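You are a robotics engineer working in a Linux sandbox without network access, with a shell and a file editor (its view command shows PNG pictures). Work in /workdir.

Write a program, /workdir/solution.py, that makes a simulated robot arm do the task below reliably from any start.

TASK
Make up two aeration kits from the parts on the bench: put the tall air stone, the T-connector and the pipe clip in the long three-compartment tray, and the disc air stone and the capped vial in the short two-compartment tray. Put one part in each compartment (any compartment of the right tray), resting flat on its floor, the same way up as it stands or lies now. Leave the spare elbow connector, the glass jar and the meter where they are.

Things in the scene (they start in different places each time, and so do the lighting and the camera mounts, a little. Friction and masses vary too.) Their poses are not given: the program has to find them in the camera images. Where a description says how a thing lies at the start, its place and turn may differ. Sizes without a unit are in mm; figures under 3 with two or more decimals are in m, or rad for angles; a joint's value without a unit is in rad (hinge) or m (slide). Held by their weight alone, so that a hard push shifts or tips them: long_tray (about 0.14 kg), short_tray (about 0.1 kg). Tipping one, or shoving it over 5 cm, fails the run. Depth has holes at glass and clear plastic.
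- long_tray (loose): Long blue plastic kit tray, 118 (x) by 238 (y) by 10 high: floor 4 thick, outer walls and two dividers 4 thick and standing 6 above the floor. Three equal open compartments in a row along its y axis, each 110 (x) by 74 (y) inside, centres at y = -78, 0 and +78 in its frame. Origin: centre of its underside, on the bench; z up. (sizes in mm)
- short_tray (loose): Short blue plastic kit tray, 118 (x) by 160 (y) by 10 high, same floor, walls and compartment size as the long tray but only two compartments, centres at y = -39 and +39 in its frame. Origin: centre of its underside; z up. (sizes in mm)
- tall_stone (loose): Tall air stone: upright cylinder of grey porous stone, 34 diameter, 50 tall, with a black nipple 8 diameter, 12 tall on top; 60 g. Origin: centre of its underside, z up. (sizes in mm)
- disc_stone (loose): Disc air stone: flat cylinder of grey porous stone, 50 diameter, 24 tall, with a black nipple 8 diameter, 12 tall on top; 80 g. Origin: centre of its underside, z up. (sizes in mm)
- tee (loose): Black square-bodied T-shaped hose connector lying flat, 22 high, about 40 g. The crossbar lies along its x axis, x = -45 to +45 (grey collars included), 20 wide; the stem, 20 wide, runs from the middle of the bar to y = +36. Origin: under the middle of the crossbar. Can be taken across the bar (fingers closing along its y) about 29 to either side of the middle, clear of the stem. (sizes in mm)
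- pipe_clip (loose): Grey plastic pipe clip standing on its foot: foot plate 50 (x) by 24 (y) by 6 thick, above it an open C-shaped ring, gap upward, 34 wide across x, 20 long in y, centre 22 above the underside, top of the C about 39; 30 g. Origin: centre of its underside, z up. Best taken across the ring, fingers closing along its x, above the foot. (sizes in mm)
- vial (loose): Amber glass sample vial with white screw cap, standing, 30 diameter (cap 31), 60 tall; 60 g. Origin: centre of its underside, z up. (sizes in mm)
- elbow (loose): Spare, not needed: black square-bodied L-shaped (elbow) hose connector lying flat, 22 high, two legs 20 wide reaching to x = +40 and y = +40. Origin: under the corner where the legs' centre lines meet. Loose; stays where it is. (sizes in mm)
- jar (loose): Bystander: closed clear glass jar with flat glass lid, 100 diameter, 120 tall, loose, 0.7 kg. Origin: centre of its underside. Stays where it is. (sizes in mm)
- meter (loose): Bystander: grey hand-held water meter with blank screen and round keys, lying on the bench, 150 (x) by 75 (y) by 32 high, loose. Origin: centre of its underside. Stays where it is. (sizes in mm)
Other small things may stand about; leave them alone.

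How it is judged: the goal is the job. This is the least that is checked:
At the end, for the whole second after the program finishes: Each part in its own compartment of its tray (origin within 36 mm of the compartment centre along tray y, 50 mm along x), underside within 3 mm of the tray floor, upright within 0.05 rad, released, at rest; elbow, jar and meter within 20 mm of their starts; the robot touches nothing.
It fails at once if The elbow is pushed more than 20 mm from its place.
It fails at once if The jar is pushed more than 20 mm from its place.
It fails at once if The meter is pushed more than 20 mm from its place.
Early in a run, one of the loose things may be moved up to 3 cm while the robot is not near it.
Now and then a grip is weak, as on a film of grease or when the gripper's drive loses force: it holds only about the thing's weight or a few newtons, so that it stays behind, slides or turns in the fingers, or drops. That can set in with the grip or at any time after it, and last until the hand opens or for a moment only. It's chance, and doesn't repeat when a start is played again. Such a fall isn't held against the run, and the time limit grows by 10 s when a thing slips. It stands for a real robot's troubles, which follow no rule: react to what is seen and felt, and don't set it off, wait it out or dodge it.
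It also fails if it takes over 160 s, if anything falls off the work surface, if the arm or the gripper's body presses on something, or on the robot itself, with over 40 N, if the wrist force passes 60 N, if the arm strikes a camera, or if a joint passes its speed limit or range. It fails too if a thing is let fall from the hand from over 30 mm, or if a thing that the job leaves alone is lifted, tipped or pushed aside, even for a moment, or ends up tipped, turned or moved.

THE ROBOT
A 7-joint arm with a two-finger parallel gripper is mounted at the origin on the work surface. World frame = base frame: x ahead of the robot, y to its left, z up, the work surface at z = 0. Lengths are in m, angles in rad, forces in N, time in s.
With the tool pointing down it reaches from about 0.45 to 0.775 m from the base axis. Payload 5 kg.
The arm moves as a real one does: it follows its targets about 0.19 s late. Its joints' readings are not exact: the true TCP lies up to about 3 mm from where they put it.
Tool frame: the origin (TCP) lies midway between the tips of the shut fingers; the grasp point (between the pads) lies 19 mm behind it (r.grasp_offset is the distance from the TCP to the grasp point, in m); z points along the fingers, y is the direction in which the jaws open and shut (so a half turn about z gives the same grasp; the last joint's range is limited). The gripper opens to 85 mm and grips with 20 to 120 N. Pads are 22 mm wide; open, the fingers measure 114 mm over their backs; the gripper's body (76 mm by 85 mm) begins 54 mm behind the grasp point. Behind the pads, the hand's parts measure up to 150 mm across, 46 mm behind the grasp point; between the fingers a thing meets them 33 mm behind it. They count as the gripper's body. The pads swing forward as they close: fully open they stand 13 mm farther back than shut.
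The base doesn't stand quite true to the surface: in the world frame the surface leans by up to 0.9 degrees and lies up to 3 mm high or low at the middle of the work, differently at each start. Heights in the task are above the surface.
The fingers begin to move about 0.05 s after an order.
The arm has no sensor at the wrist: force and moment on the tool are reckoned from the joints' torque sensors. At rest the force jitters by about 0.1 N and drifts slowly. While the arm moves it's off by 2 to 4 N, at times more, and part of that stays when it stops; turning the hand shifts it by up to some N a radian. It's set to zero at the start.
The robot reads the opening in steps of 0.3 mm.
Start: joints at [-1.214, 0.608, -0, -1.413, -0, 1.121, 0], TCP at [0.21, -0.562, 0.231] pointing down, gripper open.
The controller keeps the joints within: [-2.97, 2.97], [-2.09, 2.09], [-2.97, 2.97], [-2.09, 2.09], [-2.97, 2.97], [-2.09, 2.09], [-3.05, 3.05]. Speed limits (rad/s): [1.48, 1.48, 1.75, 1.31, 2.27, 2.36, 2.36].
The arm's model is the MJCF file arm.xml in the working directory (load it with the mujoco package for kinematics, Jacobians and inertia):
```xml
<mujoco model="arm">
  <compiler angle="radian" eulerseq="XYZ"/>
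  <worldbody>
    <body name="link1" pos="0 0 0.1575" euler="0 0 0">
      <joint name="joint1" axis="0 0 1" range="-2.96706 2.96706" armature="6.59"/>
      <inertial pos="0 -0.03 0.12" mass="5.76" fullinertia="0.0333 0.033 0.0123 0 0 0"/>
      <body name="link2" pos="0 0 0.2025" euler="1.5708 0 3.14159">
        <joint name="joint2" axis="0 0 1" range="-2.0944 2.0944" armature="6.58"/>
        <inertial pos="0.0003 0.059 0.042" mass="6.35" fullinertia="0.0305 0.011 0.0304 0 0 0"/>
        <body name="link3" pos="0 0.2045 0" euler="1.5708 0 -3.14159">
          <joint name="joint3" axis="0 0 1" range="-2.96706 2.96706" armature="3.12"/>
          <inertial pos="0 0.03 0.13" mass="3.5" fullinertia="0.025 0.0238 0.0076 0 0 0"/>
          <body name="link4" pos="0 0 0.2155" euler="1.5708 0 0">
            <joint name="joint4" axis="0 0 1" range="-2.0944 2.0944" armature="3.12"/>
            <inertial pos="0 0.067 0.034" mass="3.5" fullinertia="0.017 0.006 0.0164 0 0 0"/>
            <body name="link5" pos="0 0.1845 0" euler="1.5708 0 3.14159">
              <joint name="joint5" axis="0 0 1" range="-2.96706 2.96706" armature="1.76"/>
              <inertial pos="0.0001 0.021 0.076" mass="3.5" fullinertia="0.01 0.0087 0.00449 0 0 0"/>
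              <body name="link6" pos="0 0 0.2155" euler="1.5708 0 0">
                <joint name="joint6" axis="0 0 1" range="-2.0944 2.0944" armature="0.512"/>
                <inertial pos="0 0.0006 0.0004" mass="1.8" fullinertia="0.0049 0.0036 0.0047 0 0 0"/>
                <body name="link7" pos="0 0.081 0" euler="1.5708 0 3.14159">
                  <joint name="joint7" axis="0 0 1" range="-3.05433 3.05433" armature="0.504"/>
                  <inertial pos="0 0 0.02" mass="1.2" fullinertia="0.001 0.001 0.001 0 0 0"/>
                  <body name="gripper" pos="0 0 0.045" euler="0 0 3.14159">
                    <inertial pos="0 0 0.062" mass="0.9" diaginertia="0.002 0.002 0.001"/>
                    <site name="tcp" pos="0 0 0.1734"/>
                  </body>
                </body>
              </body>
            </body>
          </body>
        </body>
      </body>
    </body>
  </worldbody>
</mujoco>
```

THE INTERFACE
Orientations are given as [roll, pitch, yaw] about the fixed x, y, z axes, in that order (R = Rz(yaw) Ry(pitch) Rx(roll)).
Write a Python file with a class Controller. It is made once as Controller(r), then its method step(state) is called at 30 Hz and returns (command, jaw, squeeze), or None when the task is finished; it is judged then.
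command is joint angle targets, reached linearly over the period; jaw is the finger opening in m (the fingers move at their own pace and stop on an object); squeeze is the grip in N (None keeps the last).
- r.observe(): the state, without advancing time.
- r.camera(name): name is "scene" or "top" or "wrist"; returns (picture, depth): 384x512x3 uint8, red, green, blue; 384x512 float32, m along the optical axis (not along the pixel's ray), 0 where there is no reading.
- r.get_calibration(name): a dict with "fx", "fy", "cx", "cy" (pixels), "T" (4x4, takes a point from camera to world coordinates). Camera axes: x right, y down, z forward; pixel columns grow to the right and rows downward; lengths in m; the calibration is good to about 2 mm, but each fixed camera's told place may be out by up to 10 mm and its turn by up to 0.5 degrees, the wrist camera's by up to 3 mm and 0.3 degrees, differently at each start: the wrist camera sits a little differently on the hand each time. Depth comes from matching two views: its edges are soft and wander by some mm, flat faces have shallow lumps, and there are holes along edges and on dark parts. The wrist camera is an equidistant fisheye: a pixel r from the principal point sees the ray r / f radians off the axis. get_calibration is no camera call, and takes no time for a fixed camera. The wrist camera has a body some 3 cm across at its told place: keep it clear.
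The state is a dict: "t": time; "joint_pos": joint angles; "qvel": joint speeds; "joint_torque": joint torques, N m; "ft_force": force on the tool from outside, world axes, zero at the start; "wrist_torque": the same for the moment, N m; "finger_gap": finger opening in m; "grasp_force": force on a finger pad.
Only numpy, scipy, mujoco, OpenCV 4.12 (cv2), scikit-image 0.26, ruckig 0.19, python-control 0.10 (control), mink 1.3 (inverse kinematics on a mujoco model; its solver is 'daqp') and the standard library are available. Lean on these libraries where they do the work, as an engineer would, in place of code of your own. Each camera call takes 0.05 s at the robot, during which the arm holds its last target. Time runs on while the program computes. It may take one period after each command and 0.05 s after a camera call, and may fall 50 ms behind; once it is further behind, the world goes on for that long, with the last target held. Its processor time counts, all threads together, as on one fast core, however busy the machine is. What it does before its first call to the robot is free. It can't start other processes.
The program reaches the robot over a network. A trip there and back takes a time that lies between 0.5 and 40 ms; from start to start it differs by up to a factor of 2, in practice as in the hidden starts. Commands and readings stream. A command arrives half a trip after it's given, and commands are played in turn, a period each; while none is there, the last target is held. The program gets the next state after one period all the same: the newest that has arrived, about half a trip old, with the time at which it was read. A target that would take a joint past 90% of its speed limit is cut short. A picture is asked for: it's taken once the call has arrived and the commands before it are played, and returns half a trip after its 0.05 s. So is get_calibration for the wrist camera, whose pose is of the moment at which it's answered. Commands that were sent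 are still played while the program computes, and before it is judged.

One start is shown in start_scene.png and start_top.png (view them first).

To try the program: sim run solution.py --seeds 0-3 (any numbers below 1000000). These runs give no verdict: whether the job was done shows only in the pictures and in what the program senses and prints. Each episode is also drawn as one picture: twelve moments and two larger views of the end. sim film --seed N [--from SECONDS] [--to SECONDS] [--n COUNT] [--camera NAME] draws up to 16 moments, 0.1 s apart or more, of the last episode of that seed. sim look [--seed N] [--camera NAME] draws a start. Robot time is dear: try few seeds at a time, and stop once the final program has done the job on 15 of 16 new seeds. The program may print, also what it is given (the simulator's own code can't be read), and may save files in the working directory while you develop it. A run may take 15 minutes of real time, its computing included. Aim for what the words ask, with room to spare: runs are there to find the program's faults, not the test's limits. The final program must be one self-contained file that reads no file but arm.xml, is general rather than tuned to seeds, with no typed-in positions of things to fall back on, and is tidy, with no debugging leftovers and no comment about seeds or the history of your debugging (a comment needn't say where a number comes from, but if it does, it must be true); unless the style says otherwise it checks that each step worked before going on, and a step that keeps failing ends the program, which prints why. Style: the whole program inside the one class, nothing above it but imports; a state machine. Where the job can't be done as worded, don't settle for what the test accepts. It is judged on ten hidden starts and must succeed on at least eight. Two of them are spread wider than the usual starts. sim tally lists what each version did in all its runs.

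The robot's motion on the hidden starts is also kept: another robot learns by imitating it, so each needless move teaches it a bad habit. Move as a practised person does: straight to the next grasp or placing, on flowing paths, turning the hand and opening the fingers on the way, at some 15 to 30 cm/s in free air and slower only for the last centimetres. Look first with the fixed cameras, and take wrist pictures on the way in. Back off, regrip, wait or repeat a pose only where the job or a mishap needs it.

View /workdir/start_scene.png

View /workdir/start_top.png

```bash
cd /workdir; ls -la; sim --help; sim run --help; sim look --help; sim film --help; nproc; python -V
```

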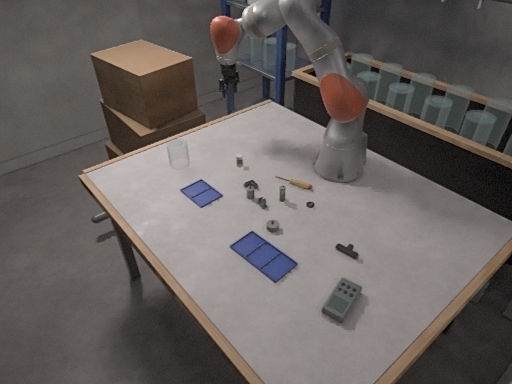

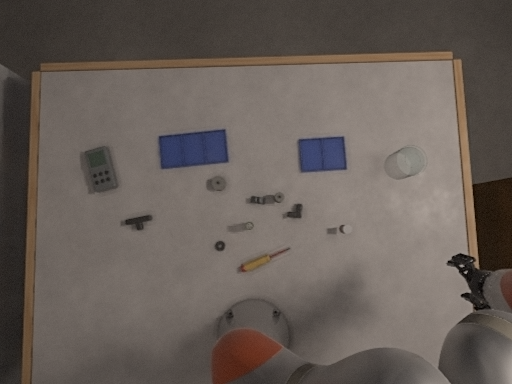

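```text
total 500
drwxr-xr-x  3 agent agent   4096 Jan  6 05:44 .
drwxr-xr-x 23 root  root    4096 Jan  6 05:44 ..
-rw-r--r--  1 agent agent   2247 Jan  1  1970 arm.xml
drwxr-xr-x  2 agent agent   4096 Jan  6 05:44 pics
-rw-r--r--  1 agent agent 261494 Jan  1  1970 start_scene.png
-rw-r--r--  1 agent agent 231384 Jan  1  1970 start_top.png
usage: sim [-h] {run,look,film,tally} ...

positional arguments:
  {run,look,film,tally}

options:
  -h, --help            show this help message and exit
usage: sim run [-h] [--seeds SEEDS] [--film] program

positional arguments:
  program

options:
  -h, --help     show this help message and exit
  --seeds SEEDS
  --film
usage: sim look [-h] [--seed SEED] [--camera CAMERA]

options:
  -h, --help       show this help message and exit
  --seed SEED
  --camera CAMERA
usage: sim film [-h] [--seed SEED] [--from START] [--to STOP] [--n N]
                [--camera CAMERA]

options:
  -h, --help       show this help message and exit
  --seed SEED
  --from START
  --to STOP
  --n N
  --camera CAMERA
4
Python 3.13.15
```

```bash
cd /workdir; mkdir -p data; cat > grab.py <<'E'
import numpy as np, pickle, time, os
class Controller:
    def __init__(s, r):
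        s.r=r
        d={}
        print([a for a in dir(r) if not a.startswith('__')], r.grasp_offset)
        d['state']=r.observe()
        for n in ['top','scene','wrist']:
            d[n]=r.camera(n); d[n+'_cal']=r.get_calibration(n)
        d['top2']=r.camera('top')
        d['state2']=r.observe()
        k=len([f for f in os.listdir('/workdir/data') if f.startswith('g')])
        pickle.dump(d,open('/workdir/data/g%d_%d.pkl'%(k,int(time.time()*1000)%100000),'wb'))
        if k==0:
            np.set_printoptions(precision=4,suppress=True)
            print({k:v for k,v in d.items() if 'cal' in k or 'state' in k})
    def step(s,st): return None
E
time sim run grab.py --seeds 0-7; ls data pics
```

```text
seed 0: ran (1.67 s)
  peaks (forces smoothed over 0.04 s; joint_speed as a share of its limit): {'wrist_N': 0.03, 'joint_speed': 0.0}
  printed:
    ['Unreachable', 'camera', 'get_calibration', 'grasp_offset', 'observe'] 0.0187
seed 1: ran (1.62 s)
  peaks (forces smoothed over 0.04 s; joint_speed as a share of its limit): {'wrist_N': 0.04, 'joint_speed': 0.0}
  printed:
    ['Unreachable', 'camera', 'get_calibration', 'grasp_offset', 'observe'] 0.0187
seed 2: ran (1.62 s)
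  peaks (forces smoothed over 0.04 s; joint_speed as a share of its limit): {'wrist_N': 0.03, 'joint_speed': 0.0}
  printed:
    ['Unreachable', 'camera', 'get_calibration', 'grasp_offset', 'observe'] 0.0187
    {'state': {'t': 0.0, 'joint_pos': array([-1.2139,  0.6078,  0.    , -1.4132, -0.    ,  1.1206,  0.    ]), 'qvel': array([ 0.0011,  0.0005,  0.001 , -0.0013,  0.0008, -0.0002,  0.0001]), 'joint_torque': array([ -0.3473, -57.9613,  -0.66  ,  23.9875,  -0.6539,  -0.0165,
            -0.0012]), 'ft_force': array([0., 0., 0.]), 'wrist_torque': array([ 0.0008,  0.0042, -0.0023]), 'grasp_force': 0.0, 'finger_gap': 0.08556}, 'top_cal': {'fx': 334.82512986859774, 'fy': 334.82512986859774, 'cx': 257.1189552621489, 'cy': 193.26214291935992, 'T': array([[ 0.0138, -0.9923,  0.1233,  0.3635],
           [-0.9998, -0.0156, -0.0133, -0.007 ],
           [ 0.0152, -0.1231, -0.9923,  1.1977],
           [ 0.    ,  0.    ,  0.    ,  1.    ]])}, 'scene_cal': {'fx': 382.70293753892963, 'fy': 382.70293753892963, 'cx': 257.9275593263881, 'cy': 201.37938004049226, 'T': array([[-0.7638,  0.4384, -0.4737,  1.2683],
           [ 0.6453,  0.5047, -0.5734,  0.9109],
           [-0.0123, -0.7437, -0.6684,  1.0949],
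           [ 0.    ,  0.    ,  0.    ,  1.    ]])}, 'wrist_cal': {'fx': 297.3186396354542, 'fy': 297.3186396354542, 'cx': 256.8487274896135, 'cy': 187.39378365587194, 'T': array([[-0.9372, -0.3345, -0.0992,  0.2452],
           [-0.3489,  0.8991,  0.2643, -0.6246],
           [ 0.0008,  0.2823, -0.9593,  0.373 ],
           [ 0.    ,  0.    ,  0.    ,  1.    ]])}, 'state2': {'t': 0.3083, 'joint_pos': array([-1.214 ,  0.6078,  0.    , -1.4132, -0.    ,  1.1206,  0.    ]), 'qvel': array([ 0.0005, -0.0007,  0.0006, -0.0009,  0.0002,  0.0001, -0.0001]), 'joint_torque': array([ -0.3363, -58.0107,  -0.6603,  23.9997,  -0.6564,  -0.016 ,
             0.005 ]), 'ft_force': array([ 0.0443,  0.0405, -0.1158]), 'wrist_torque': array([ 0.0025, -0.0024,  0.0113]), 'grasp_force': 0.0, 'finger_gap': 0.08556}}
seed 3: ran (1.64 s)
  peaks (forces smoothed over 0.04 s; joint_speed as a share of its limit): {'wrist_N': 0.03, 'joint_speed': 0.0}
  printed:
    ['Unreachable', 'camera', 'get_calibration', 'grasp_offset', 'observe'] 0.0187
seed 4: ran (1.68 s)
  peaks (forces smoothed over 0.04 s; joint_speed as a share of its limit): {'wrist_N': 0.03, 'joint_speed': 0.0}
  printed:
    ['Unreachable', 'camera', 'get_calibration', 'grasp_offset', 'observe'] 0.0187
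seed 5: ran (1.62 s)
  peaks (forces smoothed over 0.04 s; joint_speed as a share of its limit): {'wrist_N': 0.03, 'joint_speed': 0.0}
  printed:
    ['Unreachable', 'camera', 'get_calibration', 'grasp_offset', 'observe'] 0.0187
seed 6: ran (1.63 s)
  peaks (forces smoothed over 0.04 s; joint_speed as a share of its limit): {'wrist_N': 0.03, 'joint_speed': 0.0}
  printed:
    ['Unreachable', 'camera', 'get_calibration', 'grasp_offset', 'observe'] 0.0187
seed 7: ran (1.7 s)
  peaks (forces smoothed over 0.04 s; joint_speed as a share of its limit): {'wrist_N': 0.02, 'joint_speed': 0.0}
  printed:
    ['Unreachable', 'camera', 'get_calibration', 'grasp_offset', 'observe'] 0.0187
8 run
data:
g0_18816.pkl
g1_18848.pkl
g2_19172.pkl
g3_19190.pkl
g4_24441.pkl
g5_24586.pkl
g6_25974.pkl
g7_26186.pkl

pics:

real	0m14.358s
user	0m0.032s
sys	0m0.000s
```

```bash
cd /workdir; cat > v1.py <<'E'
import pickle,glob,numpy as np,cv2
fs=sorted(glob.glob('data/g*.pkl'))
ims=[];hs=[]
for f in fs:
    d=pickle.load(open(f,'rb'))
    im,z=d['top'];c=d['top_cal']
    v,u=np.mgrid[:384,:512]
    P=np.stack([(u-c['cx'])/c['fx']*z,(v-c['cy'])/c['fy']*z,z],-1)@c['T'][:3,:3].T+c['T'][:3,3]
    m=(z>0)&(abs(P[...,2])<.02)&(P[...,0]>.2)&(P[...,0]<.8)&(abs(P[...,1])<.55)
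    for i in range(4):
        A=np.c_[P[m][:,:2],np.ones(m.sum())];p=np.linalg.lstsq(A,P[m][:,2],rcond=None)[0]
        h=P[...,2]-P[...,0]*p[0]-P[...,1]*p[1]-p[2]
        m=m&(abs(h)<2.5*h[m].std())
    print(f,p,h[m].std())
    H=cv2.applyColorMap(np.clip((h+.01)/.08*255,0,255).astype('u1'),cv2.COLORMAP_TURBO);H[z==0]=0
    ims.append(cv2.resize(np.hstack([im[80:300,50:460,::-1],H[80:300,50:460]]),None,fx=2,fy=2,interpolation=cv2.INTER_CUBIC))
cv2.imwrite('a.png',np.vstack(ims[:4]));cv2.imwrite('b.png',np.vstack(ims[4:]))
cv2.imwrite('c.png',np.hstack([d['wrist'][0][...,::-1],cv2.applyColorMap(np.clip(d['wrist'][1]/.5*255,0,255).astype('u1'),cv2.COLORMAP_TURBO)]))
E
python v1.py
```

View /workdir/a.png

View /workdir/b.png

View /workdir/c.png

```text
data/g0_18816.pkl [0.00759373 0.01158943 0.00462752] 0.002762922691621486
data/g1_18848.pkl [ 0.01423735 -0.00089694  0.00047171] 0.0028317242805000454
data/g2_19172.pkl [-0.01328575  0.00686321  0.00152587] 0.0027660492328894213
data/g3_19190.pkl [-0.001523    0.01004382  0.00796845] 0.0027008486160777097
data/g4_24441.pkl [-0.00093404  0.01397112 -0.00577723] 0.0028204629904690476
data/g5_24586.pkl [-0.00785597 -0.00199879 -0.01043219] 0.0026030570486207335
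data/g6_25974.pkl [ 0.01281432  0.01173787 -0.00683812] 0.002808988134974694
data/g7_26186.pkl [-0.00897134 -0.0037356   0.00919358] 0.0027725096501150467
```

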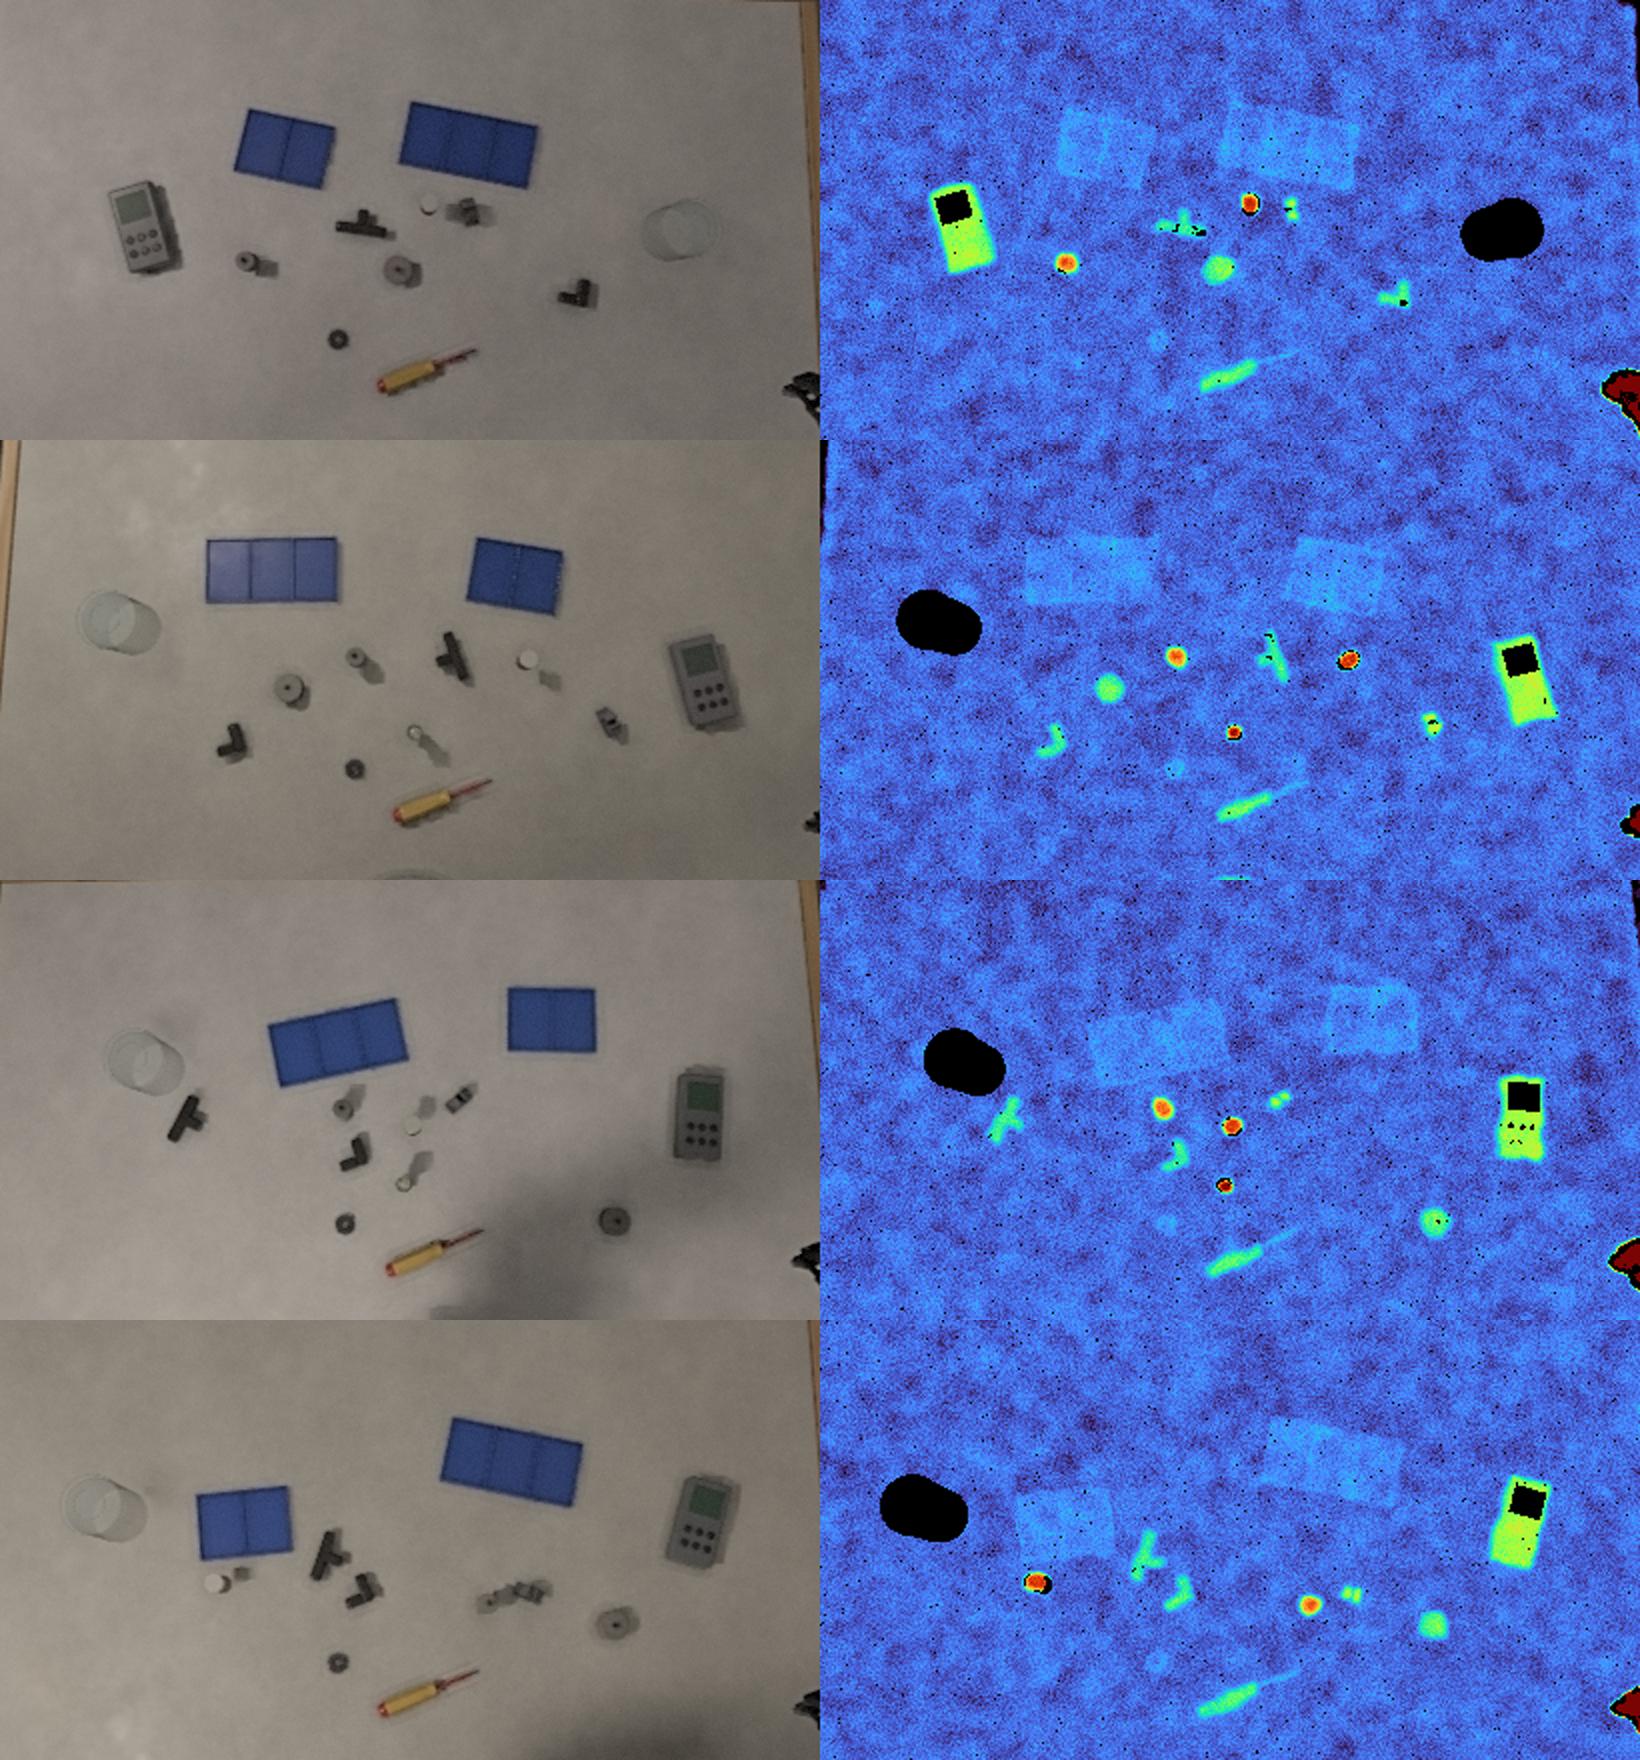

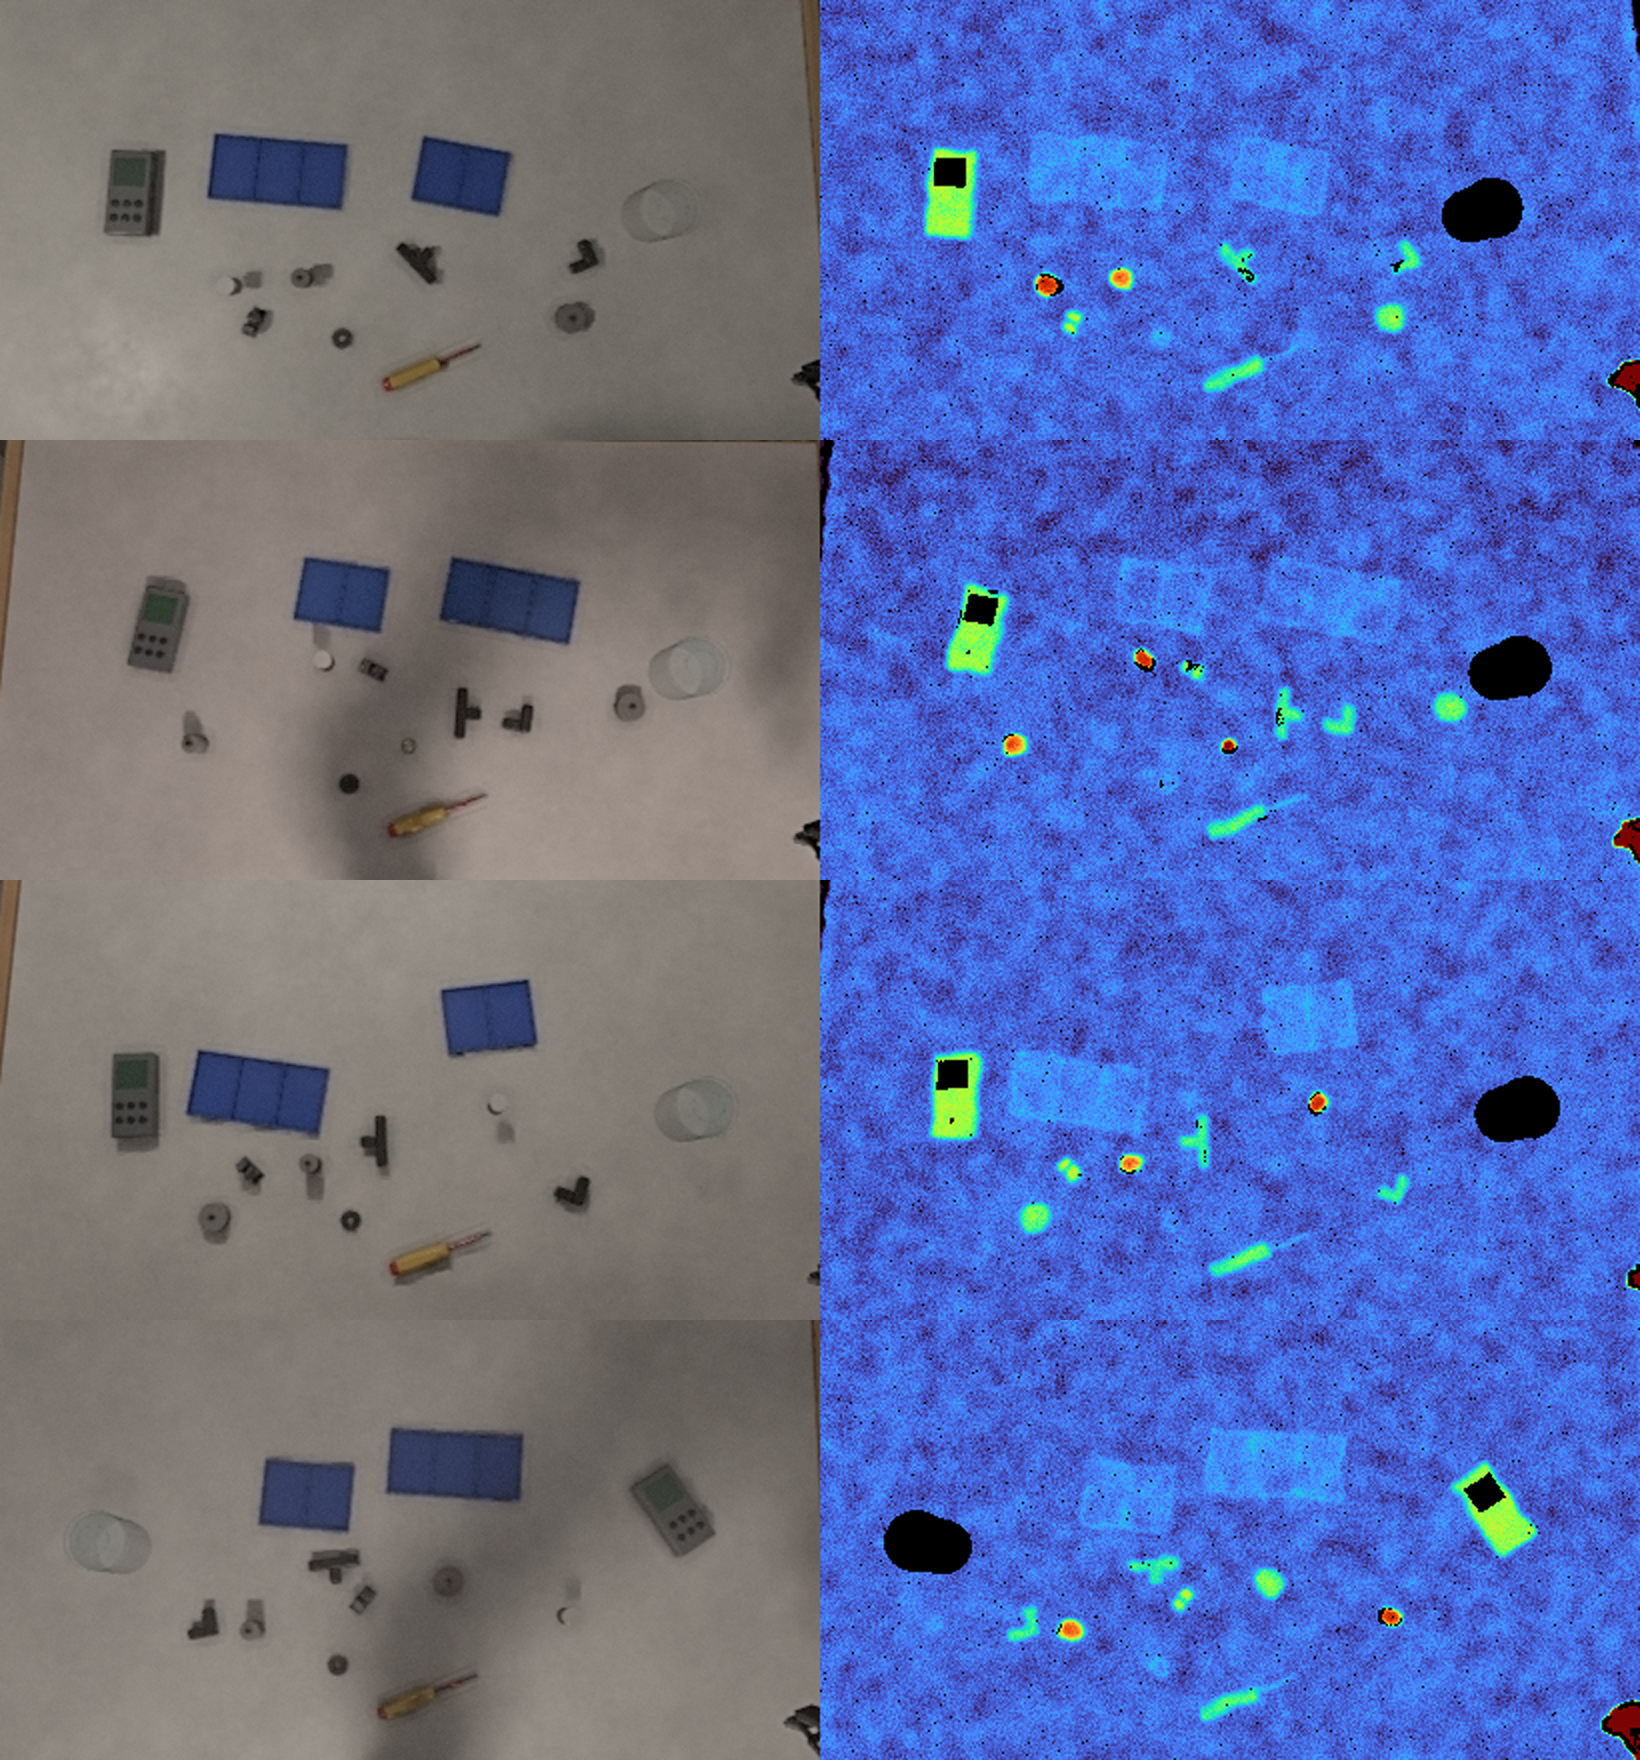

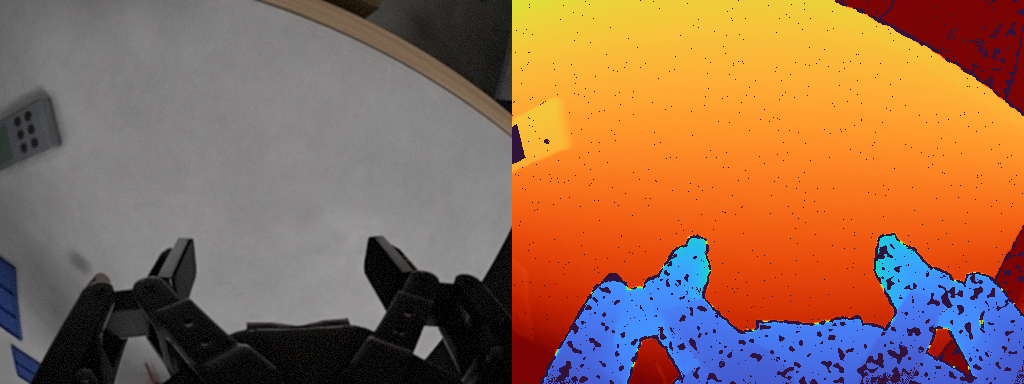

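```bash
cd /workdir; cat > fly.py <<'E'
import numpy as np, pickle, time, os, mujoco, mink
from scipy.spatial.transform import Rotation as Ro
class Controller:
    def __init__(s, r):
        s.r=r; s.m=mujoco.MjModel.from_xml_path('arm.xml'); s.c=mink.Configuration(s.m)
        s.task=mink.FrameTask('tcp','site',1,.5); s.post=mink.PostureTask(s.m,[0,0,.03,0,0,0,0]); s.post.set_target(np.zeros(7))
        s.log=[];s.pics=[];s.g=s.run();s.jaw=.085
    def ik(s,p):
        R=Ro.from_euler('xyz',[np.pi,0,p[3]]).as_matrix()
        s.task.set_target(mink.SE3.from_rotation_and_translation(mink.SO3.from_matrix(R),p[:3]))
        for i in range(3): s.c.integrate_inplace(mink.solve_ik(s.c,[s.task,s.post],1,'daqp',damping=1e-6),1)
        return s.c.q.copy()
    def pic(s,tag,n='wrist'):
        a=s.r.observe();im=s.r.camera(n);b=s.r.observe()
        c=s.r.get_calibration(n) if tag!='mov' else None
        s.pics.append(dict(tag=tag,im=im,a=a,b=b,cal=c,n=n,k=len(s.log)))
    def go(s,p,T,at=()):
        p=np.array(p,float);n=int(T*30);p0=s.p
        for i in range(1,n+1):
            u=i/n;u=u**3*(10-15*u+6*u*u);s.p=p0+(p-p0)*u
            if i in at: s.pic('mov')
            yield s.ik(s.p)
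    def run(s):
        s.c.update(s.st['joint_pos']);T=s.c.get_transform_frame_to_world('tcp','site').as_matrix()
        s.p=np.r_[T[:3,3],np.arctan2(T[1,0],T[0,0])];print(T)
        s.pic('start','top');s.pic('start','scene');s.pic('start')
        y0=s.p[3]
        for k,(x,y,yaw,j) in enumerate([(.47,-.3,.5,.085),(.52,-.1,1.2,.06),(.52,.08,1.2,.04),(.48,.26,1.8,.02),(.62,.1,.8,.0),(.62,-.15,0,.085)]):
            s.jaw=j
            yield from s.go([x,y,.15,y0+yaw],2.2 if k==0 else 1.5,at=(35,) if k else ())
            yield from s.go(s.p,.7)
            s.pic('still')
        pickle.dump((s.log,s.pics),open('/workdir/data/f%d.pkl'%(int(time.time()*1000)%1000000),'wb'))
    def step(s,st):
        s.st=st;q=next(s.g,None)
        if q is None: return None
        s.log.append((st,q,s.p.copy()));return q,s.jaw,40
E
time sim run fly.py --seeds 1-2; ls data pics
```

```text
seed 1: ran (16.54 s, 0.05 s of it while the program computed)
  peaks (forces smoothed over 0.04 s; joint_speed as a share of its limit): {'wrist_N': 2.28, 'joint_speed': 0.38}
  printed:
    [[ 3.49296915e-01 -9.37012095e-01 -1.00724852e-05  2.09562069e-01]
     [-9.37012092e-01 -3.49296914e-01  6.80742061e-05 -5.62178970e-01]
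     [-6.73046425e-05 -1.43400697e-05 -9.99999998e-01  2.31301176e-01]
     [ 0.00000000e+00  0.00000000e+00  0.00000000e+00  1.00000000e+00]]
seed 2: ran (16.46 s)
  peaks (forces smoothed over 0.04 s; joint_speed as a share of its limit): {'wrist_N': 2.28, 'joint_speed': 0.38}
  printed:
    [[ 3.49352017e-01 -9.36991551e-01 -2.94249179e-05  2.09593054e-01]
     [-9.36991550e-01 -3.49352018e-01  5.86602670e-05 -5.62174124e-01]
     [-6.52438290e-05  7.07781684e-06 -9.99999998e-01  2.31311800e-01]
     [ 0.00000000e+00  0.00000000e+00  0.00000000e+00  1.00000000e+00]]
seed 1 drawn, picture: /workdir/pics/film_10_1.png
seed 2 drawn, picture: /workdir/pics/film_10_2.png
2 run
data:
f491797.pkl
f494062.pkl
g0_18816.pkl
g1_18848.pkl
g2_19172.pkl
g3_19190.pkl
g4_24441.pkl
g5_24586.pkl
g6_25974.pkl
g7_26186.pkl

pics:
film_10_1.png
film_10_2.png

real	0m32.550s
user	0m0.030s
sys	0m0.023s
```

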